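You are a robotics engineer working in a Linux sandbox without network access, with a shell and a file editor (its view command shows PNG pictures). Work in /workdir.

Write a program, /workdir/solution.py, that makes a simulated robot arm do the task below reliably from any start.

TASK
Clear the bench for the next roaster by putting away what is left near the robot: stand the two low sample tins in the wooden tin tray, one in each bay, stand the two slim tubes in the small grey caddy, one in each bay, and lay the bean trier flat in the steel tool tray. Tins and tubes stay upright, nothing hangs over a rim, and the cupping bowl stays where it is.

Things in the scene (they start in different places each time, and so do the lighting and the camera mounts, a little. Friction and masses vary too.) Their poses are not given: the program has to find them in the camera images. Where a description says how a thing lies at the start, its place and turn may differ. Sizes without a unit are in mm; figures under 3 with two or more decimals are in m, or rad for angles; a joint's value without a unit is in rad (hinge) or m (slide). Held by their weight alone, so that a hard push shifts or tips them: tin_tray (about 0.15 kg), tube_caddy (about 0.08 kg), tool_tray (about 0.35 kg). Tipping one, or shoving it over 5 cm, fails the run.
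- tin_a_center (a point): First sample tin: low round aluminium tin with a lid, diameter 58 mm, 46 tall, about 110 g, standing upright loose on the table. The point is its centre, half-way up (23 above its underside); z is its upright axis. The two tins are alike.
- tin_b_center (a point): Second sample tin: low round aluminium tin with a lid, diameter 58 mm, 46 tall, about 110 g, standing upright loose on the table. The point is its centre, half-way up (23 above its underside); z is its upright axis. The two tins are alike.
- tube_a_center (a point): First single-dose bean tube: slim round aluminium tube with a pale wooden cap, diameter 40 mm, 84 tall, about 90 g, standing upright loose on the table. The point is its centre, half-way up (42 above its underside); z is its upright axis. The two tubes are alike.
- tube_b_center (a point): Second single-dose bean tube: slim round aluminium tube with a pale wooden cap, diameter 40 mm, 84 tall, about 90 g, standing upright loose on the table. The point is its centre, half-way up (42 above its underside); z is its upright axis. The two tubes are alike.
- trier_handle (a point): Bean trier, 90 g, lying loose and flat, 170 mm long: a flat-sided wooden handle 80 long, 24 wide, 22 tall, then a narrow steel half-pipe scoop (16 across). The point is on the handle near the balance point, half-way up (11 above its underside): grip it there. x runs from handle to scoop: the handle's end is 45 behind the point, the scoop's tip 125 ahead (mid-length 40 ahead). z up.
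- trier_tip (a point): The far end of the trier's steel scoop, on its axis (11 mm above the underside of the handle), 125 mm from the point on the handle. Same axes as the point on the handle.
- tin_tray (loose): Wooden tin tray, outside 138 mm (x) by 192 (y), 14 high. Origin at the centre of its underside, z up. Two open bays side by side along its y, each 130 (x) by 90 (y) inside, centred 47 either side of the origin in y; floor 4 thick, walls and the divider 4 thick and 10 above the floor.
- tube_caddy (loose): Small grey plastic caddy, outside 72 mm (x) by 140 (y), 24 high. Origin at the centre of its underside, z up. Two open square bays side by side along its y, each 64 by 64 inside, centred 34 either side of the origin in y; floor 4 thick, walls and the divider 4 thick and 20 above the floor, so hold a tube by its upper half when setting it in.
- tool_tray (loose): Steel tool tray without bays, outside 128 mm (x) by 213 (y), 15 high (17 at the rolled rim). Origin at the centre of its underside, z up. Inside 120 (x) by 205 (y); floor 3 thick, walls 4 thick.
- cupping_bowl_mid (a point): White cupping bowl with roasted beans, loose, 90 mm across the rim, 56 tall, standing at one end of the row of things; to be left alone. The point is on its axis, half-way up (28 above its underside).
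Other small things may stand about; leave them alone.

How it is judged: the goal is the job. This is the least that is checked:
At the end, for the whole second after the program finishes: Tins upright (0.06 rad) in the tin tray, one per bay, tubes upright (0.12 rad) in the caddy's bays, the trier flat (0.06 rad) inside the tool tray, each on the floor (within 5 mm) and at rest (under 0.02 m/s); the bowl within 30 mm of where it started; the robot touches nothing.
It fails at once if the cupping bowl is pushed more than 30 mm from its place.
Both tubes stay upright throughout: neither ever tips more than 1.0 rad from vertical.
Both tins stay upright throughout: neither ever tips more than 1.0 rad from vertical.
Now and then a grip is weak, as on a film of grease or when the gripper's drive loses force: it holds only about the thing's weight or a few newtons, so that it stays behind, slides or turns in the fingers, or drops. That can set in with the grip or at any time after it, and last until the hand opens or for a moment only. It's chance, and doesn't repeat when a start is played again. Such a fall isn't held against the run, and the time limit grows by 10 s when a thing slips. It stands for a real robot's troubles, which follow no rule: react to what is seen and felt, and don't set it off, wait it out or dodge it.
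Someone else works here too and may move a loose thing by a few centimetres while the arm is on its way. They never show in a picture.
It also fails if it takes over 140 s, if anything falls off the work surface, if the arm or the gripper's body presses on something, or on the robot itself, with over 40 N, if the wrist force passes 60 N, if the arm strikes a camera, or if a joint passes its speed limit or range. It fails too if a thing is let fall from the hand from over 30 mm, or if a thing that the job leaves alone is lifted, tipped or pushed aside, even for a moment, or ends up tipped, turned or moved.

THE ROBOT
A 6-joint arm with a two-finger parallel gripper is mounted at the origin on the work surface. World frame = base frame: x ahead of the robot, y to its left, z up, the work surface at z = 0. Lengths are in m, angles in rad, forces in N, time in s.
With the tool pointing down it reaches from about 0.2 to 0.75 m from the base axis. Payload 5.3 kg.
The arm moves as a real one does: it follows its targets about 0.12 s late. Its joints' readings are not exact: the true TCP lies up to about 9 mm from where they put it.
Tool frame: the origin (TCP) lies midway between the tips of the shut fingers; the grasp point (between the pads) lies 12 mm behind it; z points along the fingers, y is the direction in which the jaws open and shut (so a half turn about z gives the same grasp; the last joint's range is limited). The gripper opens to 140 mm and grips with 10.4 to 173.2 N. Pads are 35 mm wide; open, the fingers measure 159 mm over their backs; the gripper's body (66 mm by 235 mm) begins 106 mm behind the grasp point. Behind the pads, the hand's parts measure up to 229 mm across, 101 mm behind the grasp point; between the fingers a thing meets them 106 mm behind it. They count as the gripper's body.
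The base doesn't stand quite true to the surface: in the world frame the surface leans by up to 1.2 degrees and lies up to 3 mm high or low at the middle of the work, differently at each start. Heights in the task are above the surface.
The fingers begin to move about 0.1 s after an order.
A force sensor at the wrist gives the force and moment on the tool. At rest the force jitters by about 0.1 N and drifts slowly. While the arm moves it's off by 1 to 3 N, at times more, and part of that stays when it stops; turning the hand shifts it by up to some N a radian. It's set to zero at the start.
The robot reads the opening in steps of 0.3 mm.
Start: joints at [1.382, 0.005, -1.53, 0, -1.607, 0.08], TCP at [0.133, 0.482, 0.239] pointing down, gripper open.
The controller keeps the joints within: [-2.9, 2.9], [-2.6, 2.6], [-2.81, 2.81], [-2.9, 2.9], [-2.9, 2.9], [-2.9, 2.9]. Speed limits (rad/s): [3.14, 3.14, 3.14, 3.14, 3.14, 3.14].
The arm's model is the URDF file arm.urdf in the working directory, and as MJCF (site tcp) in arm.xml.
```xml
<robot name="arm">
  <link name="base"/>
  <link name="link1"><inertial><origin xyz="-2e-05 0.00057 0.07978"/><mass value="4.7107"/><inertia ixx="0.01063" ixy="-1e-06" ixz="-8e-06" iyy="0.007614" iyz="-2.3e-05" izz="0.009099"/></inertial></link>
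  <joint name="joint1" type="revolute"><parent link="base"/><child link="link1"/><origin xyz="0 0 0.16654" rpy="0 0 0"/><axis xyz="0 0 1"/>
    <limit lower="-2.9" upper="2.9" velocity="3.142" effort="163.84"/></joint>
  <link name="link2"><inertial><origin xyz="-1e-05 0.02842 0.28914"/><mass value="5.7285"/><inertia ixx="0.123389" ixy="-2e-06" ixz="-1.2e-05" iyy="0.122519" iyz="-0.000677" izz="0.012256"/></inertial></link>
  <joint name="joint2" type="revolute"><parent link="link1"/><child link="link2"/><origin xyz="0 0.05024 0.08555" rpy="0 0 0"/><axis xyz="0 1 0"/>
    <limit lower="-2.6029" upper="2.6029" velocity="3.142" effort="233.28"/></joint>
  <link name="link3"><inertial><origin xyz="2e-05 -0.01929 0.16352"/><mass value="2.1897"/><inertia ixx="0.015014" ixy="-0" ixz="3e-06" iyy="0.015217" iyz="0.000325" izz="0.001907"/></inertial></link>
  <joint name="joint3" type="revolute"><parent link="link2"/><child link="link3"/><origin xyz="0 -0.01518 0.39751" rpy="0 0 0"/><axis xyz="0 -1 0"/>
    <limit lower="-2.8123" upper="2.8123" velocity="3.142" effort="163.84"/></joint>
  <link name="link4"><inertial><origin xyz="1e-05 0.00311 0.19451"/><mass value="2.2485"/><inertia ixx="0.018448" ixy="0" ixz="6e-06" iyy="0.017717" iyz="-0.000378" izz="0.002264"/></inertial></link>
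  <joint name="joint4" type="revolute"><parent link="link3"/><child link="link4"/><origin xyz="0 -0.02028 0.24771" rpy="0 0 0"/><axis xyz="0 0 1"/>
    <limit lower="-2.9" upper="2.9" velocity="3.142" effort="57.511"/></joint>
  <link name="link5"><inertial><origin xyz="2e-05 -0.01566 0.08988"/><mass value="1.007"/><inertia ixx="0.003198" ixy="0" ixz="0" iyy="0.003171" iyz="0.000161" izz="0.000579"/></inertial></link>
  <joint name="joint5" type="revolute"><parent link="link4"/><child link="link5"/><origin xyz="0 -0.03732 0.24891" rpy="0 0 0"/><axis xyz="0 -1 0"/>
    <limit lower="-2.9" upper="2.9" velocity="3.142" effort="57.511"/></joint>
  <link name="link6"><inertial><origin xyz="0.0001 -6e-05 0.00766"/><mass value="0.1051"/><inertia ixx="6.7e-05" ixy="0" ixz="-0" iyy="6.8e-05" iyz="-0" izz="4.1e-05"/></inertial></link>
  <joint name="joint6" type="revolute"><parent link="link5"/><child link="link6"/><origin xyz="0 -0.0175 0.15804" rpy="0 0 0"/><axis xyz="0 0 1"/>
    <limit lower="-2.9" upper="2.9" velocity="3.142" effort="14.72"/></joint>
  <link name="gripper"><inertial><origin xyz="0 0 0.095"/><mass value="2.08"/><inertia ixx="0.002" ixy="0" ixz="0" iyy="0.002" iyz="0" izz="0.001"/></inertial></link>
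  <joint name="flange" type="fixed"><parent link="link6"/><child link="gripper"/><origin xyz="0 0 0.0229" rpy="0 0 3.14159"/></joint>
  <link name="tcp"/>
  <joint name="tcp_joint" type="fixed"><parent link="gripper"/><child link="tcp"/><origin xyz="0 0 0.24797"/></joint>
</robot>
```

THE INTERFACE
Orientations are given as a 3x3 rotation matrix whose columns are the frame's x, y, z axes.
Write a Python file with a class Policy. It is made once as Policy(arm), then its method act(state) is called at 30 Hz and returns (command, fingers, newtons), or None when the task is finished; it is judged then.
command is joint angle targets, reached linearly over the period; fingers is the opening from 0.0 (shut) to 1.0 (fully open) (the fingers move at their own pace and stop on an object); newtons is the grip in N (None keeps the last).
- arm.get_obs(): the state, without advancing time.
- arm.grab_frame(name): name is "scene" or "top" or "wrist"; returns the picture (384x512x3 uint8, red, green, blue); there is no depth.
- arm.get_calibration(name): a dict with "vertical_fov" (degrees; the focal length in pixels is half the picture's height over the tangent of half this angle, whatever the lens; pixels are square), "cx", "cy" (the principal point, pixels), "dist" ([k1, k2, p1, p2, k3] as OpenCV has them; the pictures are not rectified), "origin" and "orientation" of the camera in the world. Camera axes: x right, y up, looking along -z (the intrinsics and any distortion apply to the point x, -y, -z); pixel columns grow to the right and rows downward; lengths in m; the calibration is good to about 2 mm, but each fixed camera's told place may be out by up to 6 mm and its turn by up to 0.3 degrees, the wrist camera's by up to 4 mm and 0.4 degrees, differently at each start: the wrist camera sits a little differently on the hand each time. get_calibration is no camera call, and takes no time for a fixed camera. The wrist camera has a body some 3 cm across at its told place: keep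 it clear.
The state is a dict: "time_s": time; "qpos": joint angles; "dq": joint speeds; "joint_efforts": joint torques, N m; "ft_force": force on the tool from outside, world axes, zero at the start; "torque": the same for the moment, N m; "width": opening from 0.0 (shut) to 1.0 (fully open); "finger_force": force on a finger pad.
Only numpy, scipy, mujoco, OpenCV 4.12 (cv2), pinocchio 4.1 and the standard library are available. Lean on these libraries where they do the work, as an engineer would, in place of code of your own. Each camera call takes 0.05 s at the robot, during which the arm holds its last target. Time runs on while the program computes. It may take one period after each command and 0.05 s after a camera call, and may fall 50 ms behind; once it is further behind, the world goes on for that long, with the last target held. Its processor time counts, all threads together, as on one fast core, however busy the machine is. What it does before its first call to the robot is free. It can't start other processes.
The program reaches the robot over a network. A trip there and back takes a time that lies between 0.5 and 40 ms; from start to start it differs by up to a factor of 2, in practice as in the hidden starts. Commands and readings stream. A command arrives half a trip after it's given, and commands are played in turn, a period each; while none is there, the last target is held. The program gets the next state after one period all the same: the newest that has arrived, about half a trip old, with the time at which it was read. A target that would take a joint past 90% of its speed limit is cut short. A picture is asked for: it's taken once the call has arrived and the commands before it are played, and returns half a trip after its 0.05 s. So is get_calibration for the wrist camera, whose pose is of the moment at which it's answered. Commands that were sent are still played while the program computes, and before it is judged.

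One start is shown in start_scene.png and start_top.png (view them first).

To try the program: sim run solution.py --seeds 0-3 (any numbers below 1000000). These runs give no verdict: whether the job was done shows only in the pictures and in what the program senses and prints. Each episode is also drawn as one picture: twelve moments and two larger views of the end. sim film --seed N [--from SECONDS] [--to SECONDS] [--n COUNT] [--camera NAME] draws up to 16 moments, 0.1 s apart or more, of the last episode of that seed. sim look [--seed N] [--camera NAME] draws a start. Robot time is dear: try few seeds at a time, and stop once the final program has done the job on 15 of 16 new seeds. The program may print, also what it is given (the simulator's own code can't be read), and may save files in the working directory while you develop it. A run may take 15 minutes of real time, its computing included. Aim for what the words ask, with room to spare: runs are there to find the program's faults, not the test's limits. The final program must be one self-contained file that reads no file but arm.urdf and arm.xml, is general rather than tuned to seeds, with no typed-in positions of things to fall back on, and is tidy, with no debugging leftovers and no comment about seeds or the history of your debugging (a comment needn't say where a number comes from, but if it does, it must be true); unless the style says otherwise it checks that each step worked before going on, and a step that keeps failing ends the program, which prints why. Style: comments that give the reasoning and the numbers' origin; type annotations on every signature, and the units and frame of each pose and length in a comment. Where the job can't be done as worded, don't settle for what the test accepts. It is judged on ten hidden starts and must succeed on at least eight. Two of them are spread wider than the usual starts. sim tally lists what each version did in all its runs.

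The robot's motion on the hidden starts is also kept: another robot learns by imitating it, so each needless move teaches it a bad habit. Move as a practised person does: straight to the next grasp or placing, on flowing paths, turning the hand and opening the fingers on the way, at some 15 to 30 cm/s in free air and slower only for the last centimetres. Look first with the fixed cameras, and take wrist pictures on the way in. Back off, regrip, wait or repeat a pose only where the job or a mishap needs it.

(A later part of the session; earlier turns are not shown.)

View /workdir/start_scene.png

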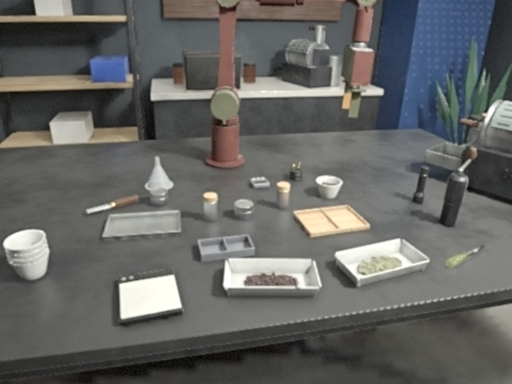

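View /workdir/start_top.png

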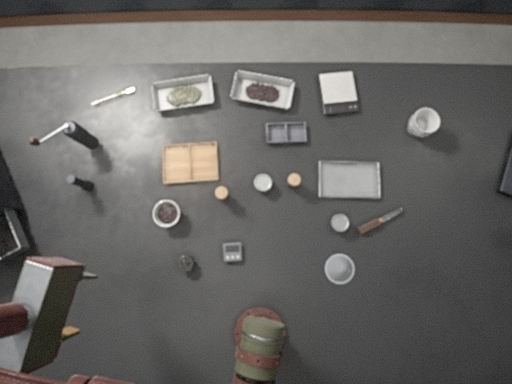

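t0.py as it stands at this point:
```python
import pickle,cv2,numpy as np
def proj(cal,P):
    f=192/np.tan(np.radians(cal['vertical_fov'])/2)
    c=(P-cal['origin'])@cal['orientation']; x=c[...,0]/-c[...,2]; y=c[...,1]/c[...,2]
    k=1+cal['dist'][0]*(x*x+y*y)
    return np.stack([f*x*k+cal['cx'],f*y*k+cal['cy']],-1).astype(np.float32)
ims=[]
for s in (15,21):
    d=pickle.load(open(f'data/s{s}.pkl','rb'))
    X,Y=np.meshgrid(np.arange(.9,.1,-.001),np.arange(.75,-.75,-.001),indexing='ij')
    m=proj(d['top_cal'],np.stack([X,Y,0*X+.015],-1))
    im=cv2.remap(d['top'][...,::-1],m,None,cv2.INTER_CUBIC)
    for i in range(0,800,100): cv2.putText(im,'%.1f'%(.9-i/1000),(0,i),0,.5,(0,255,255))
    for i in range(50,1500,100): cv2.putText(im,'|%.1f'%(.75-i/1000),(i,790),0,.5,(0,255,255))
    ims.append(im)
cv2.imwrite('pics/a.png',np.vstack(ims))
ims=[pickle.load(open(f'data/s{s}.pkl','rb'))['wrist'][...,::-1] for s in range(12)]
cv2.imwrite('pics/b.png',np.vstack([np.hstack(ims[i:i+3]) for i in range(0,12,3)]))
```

```bash
cd /workdir; cat > solution.py <<'E'
"""Clear the bench: tins into the wooden tray, tubes into the caddy, the trier into the tool tray.

The top camera finds everything once. On the way to each grasp and each placing the wrist camera
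measures the goal again, relative to the hand, which cancels the arm's own error and catches
things that someone has moved. Things are recognised by their outlines, whose sizes are known.

Units are m, rad, s and N. "World" is the base frame as the joint readings give it.
A thing's pose is [x, y, z, yaw] in the world, z being the height of its underside.
A hand pose is [x, y, z, yaw, pitch, gap]: the TCP in the world, the heading of the tool's x axis,
the lean about the jaw axis (0: fingers straight down) and the distance between the pads.
"""
from __future__ import annotations

import itertools
import math
from collections import deque
from typing import Any, Callable, Generator, Iterable, NamedTuple, Sequence

import cv2
import mujoco
import numpy as np
from scipy import fft

cv2.setNumThreads(1)  # all threads count against the time budget

Array = np.ndarray
Steps = Generator[None, None, Any]  # a stretch of the job; yields once per control period

PERIOD = 1 / 30        # s
EXPOSURE = 0.05        # s, from a picture to the first state after it
ROWS, COLUMNS = 384, 512
X, Y, Z, YAW, PITCH, GAP = range(6)

FULL_GAP = 0.140       # m, jaws fully open
PAD_HALF = 0.0175      # m, half a pad's width
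FINGER = 0.012         # m, finger thickness: 9.5 mm at the tip and a little more further up
GRIP = 25.0            # N, over 20 times the weight of the heaviest thing
WRIST_RANGE = 2.5      # rad, hand heading either side of radial; joint 6 ends at 2.9
NEAREST, FARTHEST = 0.2, 0.78  # m from the base axis: the reach, where things are looked for

CRUISE = 0.27          # m/s in free air
CREEP = 0.02           # m/s into contact; the arm is about 9 N/mm stiff and stops 0.12 s late
SPEED_UP, SLOW_DOWN = 0.9, 0.4  # m/s^2
LEVER = 0.16           # m of path that one radian of turning counts for
SIDE_ROOM = 0.015      # m, anything this near in plan view has to be passed over ...
HEAD_ROOM = 0.022      # m, ... by this much
STRANGER_HEIGHT = 0.115  # m, assumed for things of unknown shape
TOUCH = 5.0            # N, above the 1 to 3 N that the sensor is off by in motion
TRIES = 5              # per thing


class Mishap(Exception):
    """A step went wrong in a way that another try can mend."""


class GiveUp(Exception):
    """The job cannot go on."""


# ---------------------------------------------------------------------------------- geometry

def turn(yaw: float, pitch: float = 0.0) -> Array:
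    """Rotation by pitch about y, then by yaw about z (rad)."""
    c, s, cp, sp = math.cos(yaw), math.sin(yaw), math.cos(pitch), math.sin(pitch)
    return np.array([[c * cp, -s, c * sp], [s * cp, c, s * sp], [-sp, 0.0, cp]])


def wrap(angle: float, period: float = 2 * math.pi) -> float:
    """The equivalent angle nearest to zero (rad)."""
    return (angle + period / 2) % period - period / 2


def ring(radius: float, z: float) -> Array:
    """Edge samples of a level circle: rows of point (m) and unit tangent."""
    a = np.linspace(0, 2 * math.pi, 48, endpoint=False)
    return np.c_[radius * np.cos(a), radius * np.sin(a), z + 0 * a, -np.sin(a), np.cos(a), 0 * a]


def line(start: Sequence[float], end: Sequence[float], step: float = 0.004) -> Array:
    """Edge samples of a straight line (m), about `step` apart."""
    span = np.subtract(end, start)
    length = np.linalg.norm(span)
    n = max(2, round(length / step))
    return np.c_[start + np.outer((np.arange(n) + 0.5) / n, span), np.tile(span / length, (n, 1))]


def box(hx: float, hy: float, z: float, x: float = 0.0, y: float = 0.0,
        step: float = 0.004) -> Array:
    """Edge samples of a level rectangle with half sizes hx, hy about x, y (m)."""
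    corners = [(x + i * hx, y + j * hy, z) for i, j in ((1, -1), (1, 1), (-1, 1), (-1, -1))]
    return np.vstack([line(corners[i - 1], corners[i], step) for i in range(4)])


def patch(hx: float, hy: float, x: float = 0.0) -> Array:
    """A grid of points (m) over a rectangle with half sizes hx, hy about x, 0."""
    grid = np.meshgrid(np.linspace(x - hx, x + hx, 9), np.linspace(-hy, hy, 9))
    return np.stack(grid, -1).reshape(-1, 2)


def discs(edges: Array, radius: float) -> Array:
    """Rows of x, y, radius, top (m) that cover the given edge samples."""
    return np.c_[edges[:, :2], np.full(len(edges), radius), edges[:, 2]]


# ------------------------------------------------------------------------------------ things

class Shape(NamedTuple):
    """What is known of a kind of thing; lengths in m in its own frame, z up from the underside."""
    name: str
    top: float             # height of the outline that is searched for
    edges: Array           # that outline, as edge samples
    face: Array            # x, y points on its upper face ...
    wooden: bool           # ... which is wood-coloured, or else grey
    period: float          # rad of turn after which it looks the same; 0 if round
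    bulk: Array            # discs (x, y, radius, top) that the hand must keep clear of
    min_score: float       # match below which it is not there (1 is perfect)
    sizeable: bool = True  # its outline is crisp enough to tell its distance from its size
    width: float = 0.0     # between the pads when gripped
    tips: float = 0.0      # height of the fingertips when gripped
    home: str = ""         # the container it goes into
    slack: tuple[float, float] = (0.0, 0.0)  # how far it can be off a bay's centre, in x and y
    bays: tuple[float, ...] = ()  # of a container: y of the bays' centres
    floor: float = 0.0


# Sizes are the task's. The round outlines measure 1 to 2 % under their nominal radius in the
# pictures (checked against touching the lids). Fingertips stay above the containers' walls, and
# on a tube's upper half.
TIN = Shape("tin", 0.046, ring(0.02875, 0.046), patch(0.017, 0.017), False, 0.0,
            np.array([[0, 0, 0.029, 0.046]]), 0.72,
            width=0.058, tips=0.016, home="tin tray", slack=(0.036, 0.016))
TUBE = Shape("tube", 0.084, ring(0.0197, 0.084), patch(0.011, 0.011), True, 0.0,
             np.array([[0, 0, 0.020, 0.084]]), 0.62,
             width=0.040, tips=0.043, home="caddy", slack=(0.012, 0.012))
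TRIER = Shape("trier", 0.018,
              np.vstack([box(0.040, 0.0115, 0.019, x=-0.005),
                         *(line((0.048, y, 0.011), (0.125, y, 0.011)) for y in (-0.008, 0.008))]),
              patch(0.036, 0.007, x=-0.005), True, 2 * math.pi,
              discs(line((-0.040, 0, 0.022), (0.120, 0, 0.022), 0.012), 0.013), 0.36,
              sizeable=False, width=0.024, tips=0.005, home="tool tray", slack=(0.060, 0.1025))
BOWL = Shape("bowl", 0.056, ring(0.044, 0.056), patch(0.015, 0.015), True, 0.0,
             np.array([[0, 0, 0.046, 0.056]]), 0.38, sizeable=False)
TIN_TRAY = Shape("tin tray", 0.014, box(0.069, 0.096, 0.014), patch(0.060, 0.087), True, math.pi,
                 discs(box(0.067, 0.094, 0.014, step=0.012), 0.004), 0.45,
                 bays=(-0.047, 0.047), floor=0.004)
CADDY = Shape("caddy", 0.024,
              np.vstack([box(0.036, 0.070, 0.024),
                         *(box(0.032, 0.032, 0.024, y=y) for y in (-0.034, 0.034))]),
              patch(0.030, 0.060), False, math.pi,
              discs(box(0.034, 0.068, 0.024, step=0.012), 0.004), 0.42,
              bays=(-0.034, 0.034), floor=0.004)
TOOL_TRAY = Shape("tool tray", 0.016,
                  np.vstack([box(0.064, 0.1065, 0.016), box(0.060, 0.1025, 0.016)]),
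                  patch(0.055, 0.095), False, math.pi,
                  discs(box(0.062, 0.1045, 0.017, step=0.012), 0.004), 0.42,
                  sizeable=False, bays=(0.0,), floor=0.003)
TRIER_ENDS = (-0.045, 0.125)  # m along its x


class Thing:
    """One thing on the bench and where it was last seen."""

    def __init__(self, shape: Shape, pose: Array) -> None:
        self.shape = shape
        self.pose = pose  # world
        self.failures = 0

    def to_world(self, points: Array) -> Array:
        """Points (m) from the thing's frame into the world."""
        return points @ turn(self.pose[YAW]).T + self.pose[:3]

    def to_own(self, points: Array) -> Array:
        """Points (m) from the world into the thing's frame."""
        return (points - self.pose[:3]) @ turn(self.pose[YAW])

    def bulk(self) -> Array:
        """Its discs (x, y, radius, top) in the world."""
        own = self.shape.bulk
        points = self.to_world(own[:, [0, 1, 3]])
        return np.c_[points[:, :2], own[:, 2], points[:, 2]]


class Surface:
    """The bench's height in the world, by Gaussian-process regression on what was measured."""
    MEAN = 0.005  # m; touches find the bench about this much above where the joints put it

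    def __init__(self) -> None:
        self.samples: list[Array] = []  # x, y, z (m, world)

    @staticmethod
    def _kernel(a: Array, b: Array) -> Array:
        """Covariance (m^2): an offset, a lean of up to 1.2 degrees, and the arm's smooth error."""
        middle = (0.5, 0.0)  # m, world: half-way out in the reach
        apart = ((a[:, None] - b[None]) ** 2).sum(-1)
        return (0.005 ** 2 + 0.012 ** 2 * (a - middle) @ (b - middle).T
                + 0.0015 ** 2 * np.exp(-apart / (2 * 0.25 ** 2)))

    def height(self, at: Array) -> float:
        """z (m, world) of the bench under the world point `at`."""
        if not self.samples:
            return self.MEAN
        known = np.array(self.samples)
        prior = self._kernel(known[:, :2], known[:, :2]) + 0.002 ** 2 * np.eye(len(known))
        weights = np.linalg.solve(prior, known[:, 2] - self.MEAN)
        return self.MEAN + float(self._kernel(at[None, :2], known[:, :2])[0] @ weights)


# ------------------------------------------------------------------------------------ vision

class Camera(NamedTuple):
    """A pinhole camera with radial distortion; origin (m) and axes in the world or the tool."""
    focal: float
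    centre: Array
    dist: Array
    origin: Array
    axes: Array

    @staticmethod
    def told(calibration: dict[str, Any]) -> Camera:
        """The camera in the world, as the robot reports it."""
        focal = ROWS / 2 / math.tan(math.radians(calibration["vertical_fov"]) / 2)
        return Camera(focal, np.array([calibration["cx"], calibration["cy"]]),
                      *(np.array(calibration[key]) for key in ("dist", "origin", "orientation")))

    def moved(self, shift: Array, rotation: Array) -> Camera:
        """The camera in the frame in which its present frame has this origin (m) and rotation."""
        return self._replace(origin=shift + rotation @ self.origin, axes=rotation @ self.axes)

    def project(self, points: Array) -> Array:
        """Pixels (column, row) of points (m). Unlike cv2.projectPoints it spares the Jacobian."""
        local = (points - self.origin) @ self.axes
        depth = np.maximum(-local[..., 2], 1e-3)
        u, v = local[..., 0] / depth, -local[..., 1] / depth
        r2 = np.minimum(u * u + v * v, 2.0)  # the polynomial folds back far outside the picture
        gain = self.focal * (1 + r2 * (self.dist[0] + r2 * self.dist[1]))
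        return np.stack([u * gain, v * gain], -1) + self.centre


class Picture:
    """A frame, its camera, and which of its pixels are not hidden by something known."""

    def __init__(self, frame: Array, camera: Camera) -> None:
        self.camera = camera
        self.colour = cv2.GaussianBlur(frame.astype(np.float32), (0, 0), 0.75)
        # Logarithms make contrast independent of the lighting: brightness, and red over blue.
        mix = np.array([[1 / 3, 1 / 3, 1 / 3], [1, 0, -1]], np.float32)
        self.tone = cv2.transform(cv2.log(self.colour + 10), mix)
        self.grey = float(np.percentile(self.tone[:280:8, ::8, 1], 30))  # the bench's own tint
        self.clear = np.zeros((ROWS, COLUMNS), np.uint8)
        self.clear[2:-2, 2:-2] = 1

    def hide(self, points: Array, border: int = 3) -> None:
        """Ignore the convex solid spanned by these world points (m), plus a border in pixels."""
        hull = cv2.convexHull(np.rint(self.camera.project(points)).astype(np.int32))
        cv2.fillConvexPoly(self.clear, hull, 0)
        cv2.polylines(self.clear, [hull], True, 0, 2 * border + 1)

    def hide_thing(self, thing: Thing, border: int = 3) -> None:
        """Ignore a thing, from its outline down to its underside."""
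        top = thing.shape.edges[:, :3]
        self.hide(thing.to_world(np.vstack([top, top * (1, 1, 0)])), border)

    def shows(self, pixels: Array) -> Array:
        """Whether each pixel (column, row) is in the picture and not hidden."""
        at = np.clip(np.rint(pixels).astype(int), 0, (COLUMNS - 1, ROWS - 1))
        return self.clear[at[:, 1], at[:, 0]] > 0

    def plan_view(self, xs: Array, ys: Array, z: float) -> tuple[Array, Array]:
        """Tone and visibility on the level grid xs by ys at height z (m, world); rows are y."""
        grid = np.stack(np.broadcast_arrays(xs[None], ys[:, None], z), -1)
        pixels = self.camera.project(grid).astype(np.float32)
        return (cv2.remap(self.tone, pixels, None, cv2.INTER_LINEAR, None, cv2.BORDER_REPLICATE),
                cv2.remap(self.clear, pixels, None, cv2.INTER_NEAREST))


def structure(tone: Array) -> tuple[Array, Array, Array]:
    """The structure tensor (xx, yy, xy) of a plan view, per cell."""
    gx, gy = cv2.Sobel(tone, -1, 1, 0, scale=1 / 8), cv2.Sobel(tone, -1, 0, 1, scale=1 / 8)
    return tuple(p[..., 0] + p[..., 1] for p in (gx * gx, gy * gy, gx * gy))


def template(shape: Shape, yaw: float, cell: float, size: tuple[int, int]) -> Array:
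    """The shape at this yaw (rad) on a grid of `cell` m, its origin in cell 0, 0, wrapping round.

    Two layers hold the edges' direction as a doubled angle, so that it doesn't matter whether
    a thing is lighter or darker than the bench. The third marks its face.
    """
    rotation = turn(yaw)[:2, :2]
    layers = np.zeros((3, *size), np.float32)
    column, row = np.rint(shape.edges[:, :2] @ rotation.T / cell).astype(int).T
    tx, ty = (shape.edges[:, 3:5] @ rotation.T).T
    np.add.at(layers[0], (row, column), (tx * tx - ty * ty) / len(tx))
    np.add.at(layers[1], (row, column), 2 * tx * ty / len(tx))
    column, row = np.rint(shape.face @ rotation.T / cell).astype(int).T
    np.add.at(layers[2], (row, column), -0.5 / len(row))
    return layers


def search(picture: Picture, shape: Shape, guess: Array, spread: Sequence[float],
           yaws: Iterable[float], cell: float, taken: Sequence[Array] = ()) -> tuple[Array, float]:
    """The best pose (world) within `spread` (m in x and y) of `guess`, and its score.

    Places in `taken` (world) belong to other things. `cell` (m) is the grid's pitch.
    """
    radius = np.hypot(*shape.edges[:, :2].T).max()
    counts = [fft.next_fast_len(int(2 * (s + radius) / cell) + 4, True) for s in spread]
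    xs, ys = (guess[i] + (np.arange(n) - n // 2) * cell for i, n in enumerate(counts))
    tone, clear = picture.plan_view(xs, ys, guess[Z] + shape.top)
    xx, yy, xy = structure(tone)
    strength = xx + yy + (8 * cell) ** 2  # edges fainter than about 1 % a mm count for less
    wood = np.clip((tone[..., 1] - picture.grey - 0.06) / 0.15, 0, 1)
    wrong_colour = 1 - wood if shape.wooden else wood
    evidence = np.stack([(yy - xx) / strength, -2 * xy / strength, wrong_colour]) * clear
    spectrum = fft.rfft2(evidence)

    gx, gy = xs[None], ys[:, None]
    allowed = (abs(gx - guess[X]) <= spread[0]) & (abs(gy - guess[Y]) <= spread[1])
    allowed &= (np.hypot(gx, gy) > NEAREST) & (np.hypot(gx, gy) < FARTHEST)
    for place in taken:
        allowed &= np.hypot(gx - place[X], gy - place[Y]) > 0.025
    best, pose = -1.0, guess
    for yaw in yaws:
        product = spectrum * fft.rfft2(template(shape, yaw, cell, clear.shape)).conj()
        scores = np.where(allowed, fft.irfft2(product.sum(0), clear.shape), -1)
        row, column = np.unravel_index(scores.argmax(), scores.shape)
        if scores[row, column] > best:
            best, pose = float(scores[row, column]), np.array([xs[column], ys[row], guess[Z], yaw])
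    seen = picture.shows(picture.camera.project(Thing(shape, pose).to_world(shape.edges[:, :3])))
    return pose, best / max(seen.mean(), 0.45)  # hidden edges are forgiven, up to a point


def edge_offsets(image: Array, pixels: Array, normals: Array, reach: float) -> tuple[Array, Array]:
    """Distance (pixels) along each normal to the clearest edge within reach; whether there is one."""
    steps = np.arange(-reach - 1, reach + 1.01, 0.5)
    rays = (pixels[:, None] + steps[None, :, None] * normals[:, None]).astype(np.float32)
    profile = cv2.remap(image, rays, None, cv2.INTER_LINEAR, None, cv2.BORDER_REPLICATE)
    slope = np.linalg.norm(np.atleast_3d(profile[:, 2:] - profile[:, :-2]), axis=2)
    before, here, after, steps = slope[:, :-2], slope[:, 1:-1], slope[:, 2:], steps[2:-2]
    merit = here * ((here >= before) & (here > after)) * np.exp(-0.5 * (steps / reach) ** 2)
    peak = np.arange(len(pixels)), merit.argmax(1)
    bend = np.minimum(before[peak] - 2 * here[peak] + after[peak], -1e-6)
    found = merit[peak] > 3  # grey levels a pixel: above the noise
    return np.where(found, steps[peak[1]] + 0.25 * (before[peak] - after[peak]) / bend, 0), found


def fit_edges(picture: Picture, passes: Sequence[tuple[Array, float]],
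              draw: Callable[[Array], Array], sigma: Array) -> tuple[Array, float]:
    """Parameters that lay a model on the picture's edges, and the share of it that they explain.

    `draw` gives the pixels of the edge samples, and of points just beyond them along the edges.
    `sigma` is the parameters' prior spread about zero; each pass is an image and a reach (pixels).
    """
    params = np.zeros(len(sigma))
    for image, reach in passes:
        pixels, beyond = draw(params)
        normals = (beyond - pixels)[:, ::-1] * (1, -1)
        normals /= np.linalg.norm(normals, axis=1, keepdims=True) + 1e-12
        jacobian = np.stack([((draw(params + 1e-5 * unit)[0] - pixels) * normals).sum(1) / 1e-5
                             for unit in np.eye(len(params))], 1)
        offsets, found = edge_offsets(image, pixels, normals, reach)
        shown = picture.shows(pixels)
        found &= shown
        step = np.zeros(len(params))
        for _ in range(4):  # reweighted least squares, so that stray edges lose their say
            weight = 0.25 * found / (1 + (4 * (offsets - jacobian @ step) / reach) ** 2)
            step = np.linalg.solve(jacobian.T @ (jacobian * weight[:, None]) + np.diag(sigma ** -2),
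                                   jacobian.T @ (weight * offsets) - params / sigma ** 2)
        params = params + step
    return params, (found & (abs(offsets - jacobian @ step) < 1)).sum() / max(shown.sum(), 1)


def with_tangents(edges: Array) -> Array:
    """The edge samples' points, and points 0.1 mm further along the edges (m)."""
    return np.stack([edges[:, :3], edges[:, :3] + 1e-4 * edges[:, 3:]])


def refine(picture: Picture, shape: Shape, pose: Array, z_sigma: float) -> tuple[Array, float]:
    """The pose (world) to a fraction of a pixel and its support; z may give by about z_sigma (m)."""
    edges = shape.edges
    if shape is TUBE:  # where the cap's side shows, it is hard to tell from its top
        towards = picture.camera.origin[:2] - pose[:2]
        edges = edges[edges[:, :2] @ towards < 0.5 * np.linalg.norm(towards) * shape.width / 2]
    model = with_tangents(edges)
    change, support = fit_edges(
        picture, [(picture.colour, reach) for reach in (4, 2.5, 2)],
        lambda p: picture.camera.project(Thing(shape, pose + p).to_world(model)),
        np.array([0.01, 0.01, z_sigma, 0.1 if shape.period else 1e-6]))
    return pose + change, support


def all_yaws(shape: Shape) -> Array:
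    """Every distinct turn of the shape (rad), in steps that move its ends by about 8 mm."""
    return np.arange(0, max(shape.period, 0.01), math.radians(4))


def find_strangers(picture: Picture) -> Array:
    """Discs (x, y, radius, top; m, world) over whatever has sharp edges and is not yet hidden."""
    cell, pooled = 0.004, 4
    xs, ys = np.arange(0, FARTHEST + 0.1, cell), np.arange(-FARTHEST, FARTHEST, cell)
    tone, clear = picture.plan_view(xs, ys, 0.02)
    xx, yy, _ = structure(tone)
    sharp = ((xx + yy > 0.11 ** 2) & (clear > 0)).astype(np.uint8)  # shadows are mostly softer
    solid = cv2.morphologyEx(sharp, cv2.MORPH_CLOSE, np.ones((7, 7)))
    solid = cv2.morphologyEx(solid, cv2.MORPH_OPEN, np.ones((4, 4)))
    rows, columns = np.nonzero(cv2.dilate(solid, np.ones((pooled, pooled)))[::pooled, ::pooled])
    return np.c_[xs[columns * pooled], ys[rows * pooled],
                 np.tile((0.012, STRANGER_HEIGHT), (len(rows), 1))]


# The open hand's silhouette in the wrist picture (m, tool frame), measured from the mean of many
# pictures: for each finger the pad's tip, the pad's far side and the back; then the body's edge.
HAND_OUTLINE = np.vstack([line(ends[:3], ends[3:], 0.002) for ends in np.array([
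    (0.0135, -0.0706, 0.000, -0.0125, -0.0706, 0.000),
    (-0.0165, -0.0700, -0.003, -0.0164, -0.0700, -0.043),
    (0.0165, -0.0795, -0.004, 0.0185, -0.0826, -0.088),
    (0.0135, 0.0704, 0.000, -0.0125, 0.0708, 0.000),
    (-0.0136, 0.0700, -0.003, -0.0160, 0.0700, -0.043),
    (0.0165, 0.0793, -0.004, 0.0185, 0.0825, -0.088),
    (0.0355, -0.0300, -0.1316, 0.0355, 0.0300, -0.1316)])])


def calibrate_mount(frame: Array, told: Camera) -> Camera:
    """The wrist camera in the tool frame, corrected by where it sees the fully open hand."""
    def nudged(p: Array) -> Camera:
        return told._replace(origin=told.origin + p[:3], axes=cv2.Rodrigues(p[3:])[0] @ told.axes)

    picture = Picture(frame, told)
    # The hand is coloured and the bench grey. That gives one edge only, for the coarse passes.
    tint = np.log(picture.colour + 10)
    tint -= tint.mean(2, keepdims=True)
    tint -= np.median(tint[:ROWS // 2:4, ::4], (0, 1))
    coloured = 100 * (np.linalg.norm(tint, axis=2) > 0.08).astype(np.float32)
    coloured = cv2.morphologyEx(coloured, cv2.MORPH_CLOSE, np.ones((5, 5)))
    coloured = cv2.GaussianBlur(coloured, (0, 0), 0.8)
    model = with_tangents(HAND_OUTLINE)
    change, support = fit_edges(
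        picture, [(coloured, 24), (coloured, 10), (coloured, 4), (picture.colour, 2),
                  (picture.colour, 1.5)],
        lambda p: nudged(p).project(model), np.repeat([0.003, 0.004], 3))
    return nudged(change) if support > 0.5 else told


def hand_solids(gap: float) -> list[Array]:
    """Corner points (m, tool frame) of the parts of the hand that the wrist camera sees."""
    def block(xs: Sequence[float], ys: Sequence[float], zs: Sequence[float]) -> Array:
        return np.array(list(itertools.product(xs, ys, zs)))

    solids = [block((-0.036, 0.036), (-0.12, 0.12), (-0.1316, -0.15))]
    for side in (-1, 1):
        face = side * gap / 2
        solids.append(block((-0.018, 0.018), (face, face + side * FINGER), (0, -0.13)))
        solids.append(block((-0.021, 0.021), (face, face + side * 0.05), (-0.093, -0.13)))
    return solids


# ------------------------------------------------------------------------------------ motion

def tool_axes(hand: Array) -> Array:
    """The tool's orientation in the world for a hand pose."""
    return turn(hand[YAW], hand[PITCH]) * (1, -1, -1)


class Kinematics:
    """Forward and inverse kinematics of the TCP."""

    def __init__(self) -> None:
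        self.model = mujoco.MjModel.from_xml_path("arm.xml")
        self.data = mujoco.MjData(self.model)

    def forward(self, joints: Array) -> tuple[Array, Array]:
        """Position (m) and orientation of the TCP in the world."""
        self.data.qpos[:] = joints
        mujoco.mj_kinematics(self.model, self.data)
        site = self.data.site("tcp")
        return site.xpos.copy(), site.xmat.reshape(3, 3).copy()

    def inverse(self, hand: Array, joints: Array) -> Array:
        """Joint angles (rad) for a hand pose, by Newton's method from the nearby `joints`."""
        wanted, jacobian = tool_axes(hand), np.zeros((6, 6))
        for _ in range(3):
            position, axes = self.forward(joints)
            mujoco.mj_comPos(self.model, self.data)
            mujoco.mj_jacSite(self.model, self.data, jacobian[:3], jacobian[3:], 0)
            error = np.r_[hand[:3] - position, cv2.Rodrigues(wanted @ axes.T)[0].ravel()]
            normal = jacobian.T @ jacobian + 1e-5 * np.eye(6)
            joints = joints + np.linalg.solve(normal, jacobian.T @ error)
        return np.clip(joints, *(0.98 * self.model.jnt_range.T))


def hand_frame(hands: Array, obstacles: Array) -> tuple[Array, Array]:
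    """The obstacles' centres (m) ahead of and to the left of each hand pose, in plan view."""
    dx, dy = obstacles[:, X] - hands[:, X, None], obstacles[:, Y] - hands[:, Y, None]
    c, s = np.cos(hands[:, YAW, None]), np.sin(hands[:, YAW, None])
    return c * dx + s * dy, c * dy - s * dx


def finger_room(hands: Array, obstacles: Array) -> Array:
    """Distance (m) in plan view from the fingers at each hand pose to each obstacle disc."""
    ahead, left = hand_frame(hands, obstacles)
    across = abs(abs(left) - (hands[:, GAP, None] + FINGER) / 2) - FINGER / 2
    return np.hypot(np.maximum(abs(ahead) - PAD_HALF, 0), np.maximum(across, 0)) - obstacles[:, 2]


def lowest_flight(hands: Array, obstacles: Array, load: Array) -> Array:
    """The lowest safe TCP height (m, world) at each hand pose.

    `load` has a row for each disc of a carried thing: its centre ahead of the TCP, its radius and
    how far it hangs below the TCP (m).
    """
    tops = obstacles[:, 3] + HEAD_ROOM
    lowest = np.where(finger_room(hands, obstacles) < SIDE_ROOM, tops, 0).max(1)
    ahead, left = hand_frame(hands, obstacles)
    for centre, radius, hang in load:
        near = np.hypot(ahead - centre, left) < radius + obstacles[:, 2] + SIDE_ROOM
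        lowest = np.maximum(lowest, np.where(near, tops + hang, 0).max(1))
    return lowest


def plan_route(start: Array, goal: Array, rise: float, entry: float, obstacles: Array,
               load: Array) -> Array:
    """Hand poses along one arch from start to goal, as low as the obstacles allow.

    It leaves straight up to the height `rise` and arrives straight down from `entry` (m, world);
    in between the hand travels, turns and sets its jaws. The last row but one is that entry.
    """
    share = (1 - np.cos(np.linspace(0, math.pi, 41))) / 2
    hands = start + np.outer(share, goal - start)
    radius = np.hypot(hands[:, X], hands[:, Y])
    hands[:, :2] *= np.maximum(1, min(0.3, radius[0], radius[-1]) / radius)[:, None]  # round the base
    span = np.linalg.norm(goal[:2] - start[:2])
    if span < 0.004 and abs(goal - start)[YAW:GAP].max() < 0.06:  # already lined up
        hands[:, Z] = start[Z] + share * min(0.0, entry - start[Z])
        return np.vstack([hands, goal])

    near = np.hypot(*(obstacles[:, :2] - hands[20, :2]).T) < span / 2 + 0.2
    lowest = lowest_flight(hands, obstacles[near], load) if near.any() else np.zeros(len(hands))
    first, last = max(start[Z], rise, lowest[0]), max(entry, lowest[-1])
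    apex = max(first, last) + (min(0.1 * span, 0.02) if first > start[Z] else 0.0)
    while True:
        # Two quadratic Bezier arcs that meet level at the apex and stand upright at their ends.
        up, down = math.sqrt(apex - first) + 1e-6, math.sqrt(apex - last) + 1e-6
        split = up / (up + down)
        u = np.minimum(share / split, (1 - share) / (1 - split))
        foot = np.where(share < split, first, last)
        hands[:, Z] = foot + (apex - foot) * (2 * np.sqrt(u) - u)
        short = lowest - hands[:, Z] > 0.004
        if not short.any():
            return np.vstack([start, hands, goal])
        apex += 0.004
        # Something tall close to either end is better cleared by a longer upright stretch.
        first += 0.004 * short[share < 0.15].any()
        last += 0.004 * short[share > 0.85].any()


class Motion:
    """Runs a lead point along a route. The command is its moving average, which rounds off
    the joins when a picture changes the route under way."""

    def __init__(self, hand: Array) -> None:
        self.trail: deque[Array] = deque(maxlen=4)
        self.halt(hand)

    def halt(self, hand: Array) -> None:
        """Stop dead at this hand pose."""
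        self.trail.extend([hand] * 4)
        self.speed = 0.0
        self.follow(np.array([hand, hand]))

    def follow(self, route: Array, creep: float = 0.0) -> None:
        """Take up a route that begins at the lead point; its last `creep` m go at contact speed."""
        lengths = np.linalg.norm(np.diff(route, axis=0) * (1, 1, 1, LEVER, 2 * LEVER, 0), axis=1)
        self.route, self.marks = route, np.r_[0, np.cumsum(lengths + 1e-9)]
        self.along, self.creep = 0.0, creep

    def advance(self) -> None:
        """Move on by one period."""
        braking = math.sqrt(CREEP ** 2 + 2 * SLOW_DOWN * max(0.0, self.left - self.creep))
        self.speed = min(CRUISE, braking, self.speed + SPEED_UP * PERIOD) if self.left else 0.0
        self.along = min(self.along + self.speed * PERIOD, self.marks[-1])
        self.trail.append(np.array([np.interp(self.along, self.marks, c) for c in self.route.T]))

    @property
    def lead(self) -> Array:
        """The hand pose that the route has reached."""
        return self.trail[-1].copy()

    @property
    def command(self) -> Array:
        """The hand pose to send."""
        return np.mean(self.trail, 0)

    @property
    def left(self) -> float:
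        """Path (m) left to the goal."""
        return self.marks[-1] - self.along

    @property
    def to_entry(self) -> float:
        """Path (m) left to the top of the final descent."""
        return self.marks[-2] - self.along


# --------------------------------------------------------------------------------------- job

class Policy:
    """The job, written as one generator that `act` advances by a period at a time."""

    def __init__(self, arm: Any) -> None:
        self.arm = arm
        self.kinematics = Kinematics()
        self.surface = Surface()
        self.things: list[Thing] = []
        self.held: Thing | None = None
        self.in_hand = np.zeros(4)  # the held thing's pose from the TCP, in the hand's heading
        self.jaws: float | None = None  # m, overrides the route's gap while gripping
        self.lifts: deque[float] = deque(maxlen=45)  # N, upward force over the last 1.5 s
        self.job = self._job()

    def act(self, state: dict[str, Any]) -> tuple[Array, float, float] | None:
        """One control period."""
        self.state = state
        self.lifts.append(state["ft_force"][Z])
        try:
            next(self.job)
        except StopIteration:
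            return None
        except GiveUp as reason:
            print(f"Stopped at {state['time_s']:.1f} s: {reason}")
            return None
        self.motion.advance()
        hand = self.motion.command
        self.joints = self.kinematics.inverse(hand, self.joints)
        gap = hand[GAP] if self.jaws is None else self.jaws
        return self.joints, float(np.clip(gap / FULL_GAP, 0, 1)), GRIP

    def _job(self) -> Steps:
        self._survey()
        while (item := self._next_item()) is not None:
            try:
                yield from self._pick(item)
                yield from self._place(item)
            except Mishap as mishap:
                print(f"{self.state['time_s']:.1f} s, {item.shape.name}: {mishap}")
                item.failures += 1
                if item.failures >= TRIES:
                    raise GiveUp(f"the {item.shape.name} failed {TRIES} times") from mishap
                yield from self._recover(item)
        self._rise(0.03)
        yield from self._settle()
        print(f"All put away after {self.state['time_s']:.1f} s.")

    # ---- what the robot senses

    def _hand(self, joints: Array | None = None) -> Array:
        """The hand pose that the readings give, now or at these joint angles."""
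        position, axes = self.kinematics.forward(self.state["qpos"] if joints is None else joints)
        yaw = math.atan2(axes[X, 1], -axes[Y, 1])
        yaw = self.motion.lead[YAW] + wrap(yaw - self.motion.lead[YAW])
        return np.r_[position, yaw, math.atan2(-axes[Z, 0], -axes[Z, 2]), self._gap()]

    def _gap(self) -> float:
        """The distance between the pads (m)."""
        return self.state["width"] * FULL_GAP

    def _pressing(self) -> float:
        """Upward force on the hand (N), over its recent level."""
        return self.lifts[-1] - float(np.median(self.lifts))

    def _survey(self) -> None:
        """Calibrate the wrist camera and find everything with the top camera, before moving."""
        self.joints = np.array(self.state["qpos"])
        position, axes = self.kinematics.forward(self.joints)
        yaw = math.atan2(axes[Y, 0], axes[X, 0])
        self.motion = Motion(np.r_[position, yaw, 0.0, self._gap()])
        told = Camera.told(self.arm.get_calibration("wrist")).moved(-axes.T @ position, axes.T)
        self.mount = calibrate_mount(self.arm.grab_frame("wrist"), told)

        picture = self._top_picture()
        # The most distinctive come first, and what is found is hidden from the later searches.
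        for shape in (TIN_TRAY, TUBE, TUBE, TOOL_TRAY, TIN, TIN, CADDY, BOWL, TRIER):
            pose = self._find_anywhere(picture, shape)
            if pose is not None:
                self.things.append(Thing(shape, pose))
                picture.hide_thing(self.things[-1], 0)
            elif shape is not BOWL:  # an unrecognised bowl is avoided as a stranger
                raise GiveUp(f"the top camera does not show the {shape.name}")
        for thing in self.things:
            picture.hide_thing(thing, 4)
        self.strangers = find_strangers(picture)

    def _top_picture(self) -> Picture:
        """The top camera's view, from the mean of two frames to calm the noise."""
        frame = np.mean([self.arm.grab_frame("top") for _ in range(2)], 0)
        return Picture(frame, Camera.told(self.arm.get_calibration("top")))

    def _find_anywhere(self, picture: Picture, shape: Shape) -> Array | None:
        """The pose (world) of the best match within reach in a top picture, if it is good enough."""
        middle = np.array([(FARTHEST + 0.1) / 2, 0, 0, 0])
        pose, score = search(picture, shape, middle, (FARTHEST - middle[X], 0.65),
                             all_yaws(shape), 0.004 if shape.period else 0.003)
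        if score < shape.min_score:
            return None
        pose = refine(picture, shape, pose, 1e-6)[0]
        pose[Z] = self.surface.height(pose)
        return pose

    def _wrist_picture(self) -> tuple[Picture, Array]:
        """A wrist picture with the hand hidden in it, and the hand pose at which it was taken."""
        before = self.state
        frame = self.arm.grab_frame("wrist")
        after = self.arm.get_obs()
        late = max(0.0, after["time_s"] - EXPOSURE - before["time_s"])
        joints = before["qpos"] + (after["qpos"] - before["qpos"]) * late / (late + EXPOSURE)
        position, axes = self.kinematics.forward(joints)
        picture = Picture(frame, self.mount.moved(position, axes))
        for solid in hand_solids(self._gap()):
            picture.hide(solid @ axes.T + position, 2)
        return picture, self._hand(joints)

    def _locate(self, picture: Picture, thing: Thing, spread: float = 0.06,
                any_yaw: bool = False) -> bool:
        """Update a thing's pose from a wrist picture, looking up to `spread` (m) around it."""
        shape, guess = thing.shape, thing.pose.copy()
        guess[Z] = self._ground(thing)
        yaws = all_yaws(shape) if any_yaw or not shape.period else (
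            guess[YAW] + np.radians(np.arange(-18, 19, 3)))
        twins = [t.pose for t in self.things if t.shape is shape and t not in (thing, self.held)]
        pose, score = search(picture, shape, guess, (spread, spread), yaws,
                             0.0025 if shape.period else 0.002, twins)
        if score < shape.min_score:
            return False
        pose, support = refine(picture, shape, pose, 0.004 if shape.sizeable else 1e-6)
        if support < 0.4:
            return False
        if shape.period:  # keep the bays' numbering
            pose[YAW] = guess[YAW] + wrap(pose[YAW] - guess[YAW], shape.period)
        thing.pose = pose
        return True

    def _locate_neighbours(self, picture: Picture, thing: Thing, spot: Array) -> None:
        """Update the round things that stand close enough to a spot (world) to meet the fingers."""
        for other in self.things:
            close = np.linalg.norm(other.pose[:2] - spot[:2]) < 0.14
            if close and not other.shape.period and other not in (thing, self.held):
                self._locate(picture, other, 0.045)

    def _ground(self, thing: Thing) -> float:
        """The height (m, world) of what the thing stands on."""
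        floors = [c.shape.floor for c in self.things if c.shape.bays and not thing.shape.bays
                  and (abs(c.to_own(thing.pose[:3])[:2]) < c.shape.edges[:, :2].max(0)).all()]
        return self.surface.height(thing.pose) + max(floors, default=0.0)

    def _note_height(self, thing: Thing) -> None:
        """Learn the bench's height from a thing just measured close up, and pass it on."""
        if thing.shape.sizeable:
            z = thing.pose[Z] - self._ground(thing) + self.surface.height(thing.pose)
            self.surface.samples.append(np.r_[thing.pose[:2], z])

    def _carried_pose(self, hand: Array) -> Array:
        """The held thing's pose (world) when the hand is at this pose."""
        return np.r_[hand[:3] + turn(hand[YAW]) @ self.in_hand[:3], hand[YAW] + self.in_hand[YAW]]

    def _remember_hold(self, hand: Array, pose: Array) -> None:
        """Record that the held thing has this pose (world) at this hand pose."""
        self.in_hand = np.r_[(pose[:3] - hand[:3]) @ turn(hand[YAW]), pose[YAW] - hand[YAW]]

    def _check_hold(self, picture: Picture, hand: Array) -> float:
        """Measure the held thing in a wrist picture and hide it. Returns how far it slid (m)."""
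        item, slid = self.held, 0.0
        item.pose = self._carried_pose(hand)
        if not item.shape.period:
            # It can only slide along the fingers, so the search is over its height alone.
            drops = np.arange(-0.004, item.shape.top - item.shape.tips, 0.006)
            guess = item.pose.copy()
            guess[Z] = hand[Z] - item.shape.tips
            found = [search(picture, item.shape, guess - (0, 0, drop, 0), (0.004, 0.004), [0.0],
                            0.002) for drop in drops]
            pose, score = max(found, key=lambda match: match[1])
            if score > 0.5:
                pose = refine(picture, item.shape, pose, 0.004)[0]
                slid, item.pose = item.pose[Z] - pose[Z], pose
                self._remember_hold(hand, pose)
        picture.hide_thing(item)
        return slid

    # ---- what to do next, and how

    def _home(self, item: Thing) -> Thing:
        """The container that an item belongs in."""
        return next(t for t in self.things if t.shape.name == item.shape.home)

    def _bay_of(self, item: Thing, spare: float = -0.004) -> float | None:
        """The bay (its y, m) that the item is in with `spare` m to the walls; the default
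        forgives the error of measuring a thing that touches a wall."""
        home = self._home(item)
        ends = TRIER_ENDS if item.shape is TRIER else (0.0,)
        points = home.to_own(item.to_world(np.outer(ends, (1, 0, 0))))[:, :2]
        return next((bay for bay in home.shape.bays
                     if (abs(points - (0, bay)) + spare < item.shape.slack).all()), None)

    def _free_bays(self, item: Thing) -> list[float]:
        """The bays (their y, m) that no other item is in."""
        used = [self._bay_of(t) for t in self.things if t.shape is item.shape and t is not item]
        return [bay for bay in self._home(item).shape.bays if bay not in used]

    def _next_item(self) -> Thing | None:
        """The first stop of the shortest tour over what is left; its bay goes into self.bay.

        The trier comes last: it is the lowest, and by then the bench's height is known best.
        """
        left = [t for t in self.things if t.shape.home and self._bay_of(t) is None]
        if not left:
            return None
        tours = []
        trier = [t for t in left if t.shape is TRIER]
        spots = {t: {bay: self._home(t).to_world(np.array([0, bay, 0]))[:2]
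                     for bay in self._free_bays(t)} for t in left}
        hemmed_in = {t: max(0.0, 0.008 - self._choose_grasp(t)[1]) for t in left}
        for order in itertools.permutations([t for t in left if t.shape is not TRIER]):
            order = [*order, *trier]
            for bays in itertools.product(*(spots[t] for t in order)):
                if len({(t.shape.name, bay) for t, bay in zip(order, bays)}) == len(order):
                    stops = [self.motion.lead[:2]]
                    for t, bay in zip(order, bays):
                        stops += [t.pose[:2], spots[t][bay]]
                    length = sum(map(math.dist, stops, stops[1:])) + 100 * hemmed_in[order[0]]
                    tours.append((length, order[0], bays[0]))
        _, item, self.bay = min(tours, key=lambda tour: tour[0])
        return item

    def _obstacles(self, without: Thing | None) -> Array:
        """The discs (world) of everything on the bench but one thing."""
        return np.vstack([self.strangers, *(t.bulk() for t in self.things if t is not without)])

    def _best_hand(self, options: Array, item: Thing, costs: Array | float = 0.0
                   ) -> tuple[Array, float]:
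        """The hand pose that best trades turning against room for the fingers, and that room (m)."""
        obstacles = self._obstacles(item)
        close = np.hypot(*(obstacles[:, :2] - options[0, :2]).T) < 0.2
        obstacles = obstacles[close & (obstacles[:, 3] > options[0, Z] - 0.003)]
        room = finger_room(options, obstacles).min(1, initial=1.0)
        twist = abs(options[:, YAW] - np.arctan2(options[:, Y], options[:, X]))
        # In rad of turning: each mm of room under 22 mm is worth 0.1, and under 8 mm far more.
        costs = (costs + abs(options[:, YAW] - self.motion.route[-1, YAW]) + 0.3 * twist ** 2
                 + 100 * np.maximum(0, 0.022 - room) + 400 * np.maximum(0, 0.008 - room)
                 + 100 * (twist > WRIST_RANGE))
        return options[costs.argmin()], float(room[costs.argmin()])

    def _headings(self, along: float | None) -> Array:
        """Hand headings (rad, world) to choose from: any, or those along a given line."""
        if along is None:
            return self.motion.route[-1, YAW] + np.radians(np.arange(-180, 181, 6))
        return wrap(along) + math.pi * np.arange(-2, 3)

    def _choose_grasp(self, item: Thing) -> tuple[Array, float]:
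        """The hand pose (world) to close the jaws at, and the room (m) beside the fingers."""
        shape = item.shape
        spares = (0.013, 0.007)  # m between each pad and the thing: the usual, and for tight spots
        options = np.array([(*item.pose[:2], self._ground(item) + shape.tips, yaw, 0.0,
                             shape.width + 2 * spare) for spare in spares
                            for yaw in self._headings(item.pose[YAW] if shape.period else None)])
        return self._best_hand(options, item, np.repeat([0.0, 0.8], len(options) // 2))

    def _choose_release(self, item: Thing) -> Array:
        """The hand pose (world) that sets the held item in the middle of its bay."""
        home = self._home(item)
        centre = home.to_world(np.array([0, self.bay, home.shape.floor]))
        centre[Z] = self.surface.height(centre) + home.shape.floor
        middle, along = self.in_hand[:3], None  # the item's middle from the TCP
        if item.shape is TRIER:
            middle = middle + turn(self.in_hand[YAW]) @ (np.mean(TRIER_ENDS), 0, 0)
            along = home.pose[YAW] + math.pi / 2 - self.in_hand[YAW]
        options = np.array([(*(centre - turn(yaw) @ middle), yaw, 0.0, item.shape.width + 0.014)
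                            for yaw in self._headings(along)])
        return self._best_hand(options, item)[0]

    def _load(self) -> Array:
        """The held thing as lowest_flight wants it."""
        if self.held is None:
            return np.zeros((0, 3))
        own = self.held.shape.bulk
        ahead = self.in_hand[X] + own[:, X] * math.cos(self.in_hand[YAW])
        return np.c_[ahead, own[:, 2], np.full(len(own), -self.in_hand[Z])]

    # ---- moving

    def _head_for(self, goal: Array, entry: float, rise: float = 0.0, creep: float = 0.0) -> None:
        """Start towards a hand pose, or change course for it; see plan_route."""
        route = plan_route(self.motion.lead, goal, rise, entry, self._obstacles(self.held),
                           self._load())
        self.motion.follow(route, creep)

    def _rise(self, by: float, creep: float = 0.0) -> None:
        """Start straight up by this much (m), or down if it is negative."""
        lead = self.motion.lead
        self.motion.follow(np.array([lead, lead + by * np.eye(6)[Z]]), creep)

    def _until(self, done: Callable[[], bool], timeout: float = 10.0) -> Steps:
        """Let the motion run until `done`, watching the grip. Returns False on timeout (s)."""
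        for _ in range(round(timeout / PERIOD)):
            if self.held is not None and self._gap() < self.held.shape.width - 0.008:
                self.held.pose = self._carried_pose(self._hand())
                self.held = None
                raise Mishap("it slipped out of the fingers")
            if done():
                return True
            yield
        return False

    def _arrived(self, within: float = 0.002) -> bool:
        """Whether the route is run and the arm is this near (m) to its end."""
        return not self.motion.left and math.dist(self._hand()[:3], self.motion.lead[:3]) < within

    def _settle(self) -> Steps:
        """Run the route to its end."""
        yield from self._until(lambda: not self.motion.left)
        yield from self._until(self._arrived, 0.6)

    def _descend(self) -> Steps:
        """Run the route to its end, or until the hand presses on something. Returns which."""
        yield from self._until(lambda: not self.motion.left or self._pressing() > TOUCH)
        yield from self._until(lambda: self._arrived() or self._pressing() > TOUCH, 0.6)
        if self._pressing() <= TOUCH:
            return False
        stop = self.motion.command
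        stop[Z] = self._hand()[Z]  # takes back what the command had run ahead
        self.motion.halt(stop)
        return True

    def _pick(self, item: Thing) -> Steps:
        """Fly to the item, measuring it on the way, and grip it."""
        def aim() -> None:
            self._head_for(self._choose_grasp(item)[0], item.pose[Z] + item.shape.top + HEAD_ROOM)

        self.jaws = None
        aim()
        if self.motion.to_entry > 0.15:
            yield from self._until(lambda: self.motion.to_entry < 0.09)
            picture = self._wrist_picture()[0]
            if self._locate(picture, item):
                aim()
        for _ in range(3):  # one look, unless the item turns out to be somewhere else
            yield from self._until(lambda: self.motion.to_entry < 0.004)
            expected, picture = item.pose, self._wrist_picture()[0]
            if not self._locate(picture, item):
                raise Mishap("it is not where it was")
            self._note_height(item)
            self._locate_neighbours(picture, item, item.pose)
            aim()
            if math.dist(expected[:2], item.pose[:2]) < 0.025:
                break
        goal = self.motion.route[-1]
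        if (yield from self._descend()):
            if self._hand()[Z] > goal[Z] + 0.008:
                raise Mishap("a finger landed on something")
            self._rise(0.002)  # only the bench, a little higher than thought
            yield from self._settle()

        self.jaws = 0.0
        yield from self._until(lambda: self.state["finger_force"] > 0.6 * GRIP, 0.7)
        if abs(self._gap() - item.shape.width) > 0.005:
            raise Mishap(f"the jaws stopped at {1000 * self._gap():.0f} mm")
        self.held = item
        item.pose[Z] = self._ground(item)
        self._remember_hold(self._hand(), item.pose)
        self.in_hand[Y] = 0.0  # the jaws centre it, and square the trier
        self.in_hand[YAW] = math.pi * round(self.in_hand[YAW] / math.pi)

    def _place(self, item: Thing) -> Steps:
        """Carry the held item to its bay, measuring both on the way, and set it down."""
        home, start = self._home(item), self._hand()
        overshoot = 0.006  # m past the expected floor, to be sure of meeting it

        def aim(rise: float = 0.0) -> None:
            goal = self._choose_release(item)
            entry = goal[Z] + home.shape.top + HEAD_ROOM
            goal[Z] -= overshoot
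            self._head_for(goal, entry, rise, creep=overshoot + 0.004)

        # Straight up until the fingers are past its top, lest they sweep over one that stays behind.
        aim(rise=item.pose[Z] + item.shape.top + 0.008)
        yield from self._until(lambda: self._hand()[Z] > start[Z] + 0.012)
        if self._check_hold(*self._wrist_picture()) > 0.006:
            raise Mishap("it slides in the fingers")
        if self.motion.to_entry > 0.15:
            yield from self._until(lambda: self.motion.to_entry < 0.09)
            picture, hand = self._wrist_picture()
            self._check_hold(picture, hand)
            self._locate(picture, home)
            aim()
        for _ in range(3):
            yield from self._until(lambda: self.motion.to_entry < 0.004)
            expected, (picture, hand) = home.pose, self._wrist_picture()
            self._check_hold(picture, hand)
            if not self._locate(picture, home):
                raise Mishap(f"the {home.shape.name} is not where it was")
            self._note_height(home)
            self._locate_neighbours(picture, home, self.motion.route[-1])
            aim()
            if math.dist(expected[:2], home.pose[:2]) < 0.025:
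                break
        touched = yield from self._descend()
        yield from self._let_go(item)

    def _let_go(self, item: Thing) -> Steps:
        """Open the jaws, start up, and see on the way that the item stands where it should."""
        item.pose = self._carried_pose(self._hand())
        self.held = self.jaws = None
        yield from self._until(lambda: self._gap() > item.shape.width + 0.006, 1.0)
        top = item.pose[Z] + item.shape.top
        self._rise(top + HEAD_ROOM + 0.05 - self.motion.lead[Z])
        yield from self._until(lambda: self.motion.lead[Z] > top + HEAD_ROOM - 0.006)
        if not self._locate(self._wrist_picture()[0], item, 0.03):
            raise Mishap("it is not where it was set down")

    def _recover(self, item: Thing) -> Steps:
        raise GiveUp("no recovery")
        yield
E
cat > t4.py <<'E'
import pickle,cv2,numpy as np,time,sys
import solution as S
class Arm:
    def __init__(s,d): s.d=d; s.k=0
    def grab_frame(s,n):
        if n=='top': s.k+=1; return s.d['top' if s.k%2 else 'top2']
        return s.d[n]
    def get_calibration(s,n): return s.d[n+'_cal']
se=S.search; log=[]
def search(*a,**k):
    r=se(*a,**k); log.append('%s %.2f'%(a[1].name,r[1])); return r
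S.search=search
ims=[]
for s in range(24):
    d=pickle.load(open(f'data/s{s}.pkl','rb')); p=S.Policy(Arm(d)); p.state=d['st']; log.clear(); t=time.process_time(); p._survey(); t1=time.process_time()
    p._next_item()
    print(s,log,p.mount.origin.round(4),'%.2f %.3f'%(t1-t,time.process_time()-t1),len(p.strangers))
    cam=S.Camera.told(d['top_cal']); im=cv2.resize(d['top'][...,::-1],None,fx=1.6,fy=1.6)
    for th in p.things:
        for q in cam.project(th.to_world(th.shape.edges[:,:3])-(0,0,.005)): im[int(q[1]*1.6+.8),int(q[0]*1.6+.8)]=(0,255,0)
    for q in cam.project(np.c_[p.strangers[:,:2],0*p.strangers[:,0]+.02]): cv2.circle(im,(int(q[0]*1.6),int(q[1]*1.6)),1,(0,0,255),-1)
    ims.append(im[140:470,170:680])
cv2.imwrite('pics/a.png',np.vstack([np.hstack(ims[i:i+4]) for i in range(0,24,4)]))
E
OMP_NUM_THREADS=1 python t4.py
```

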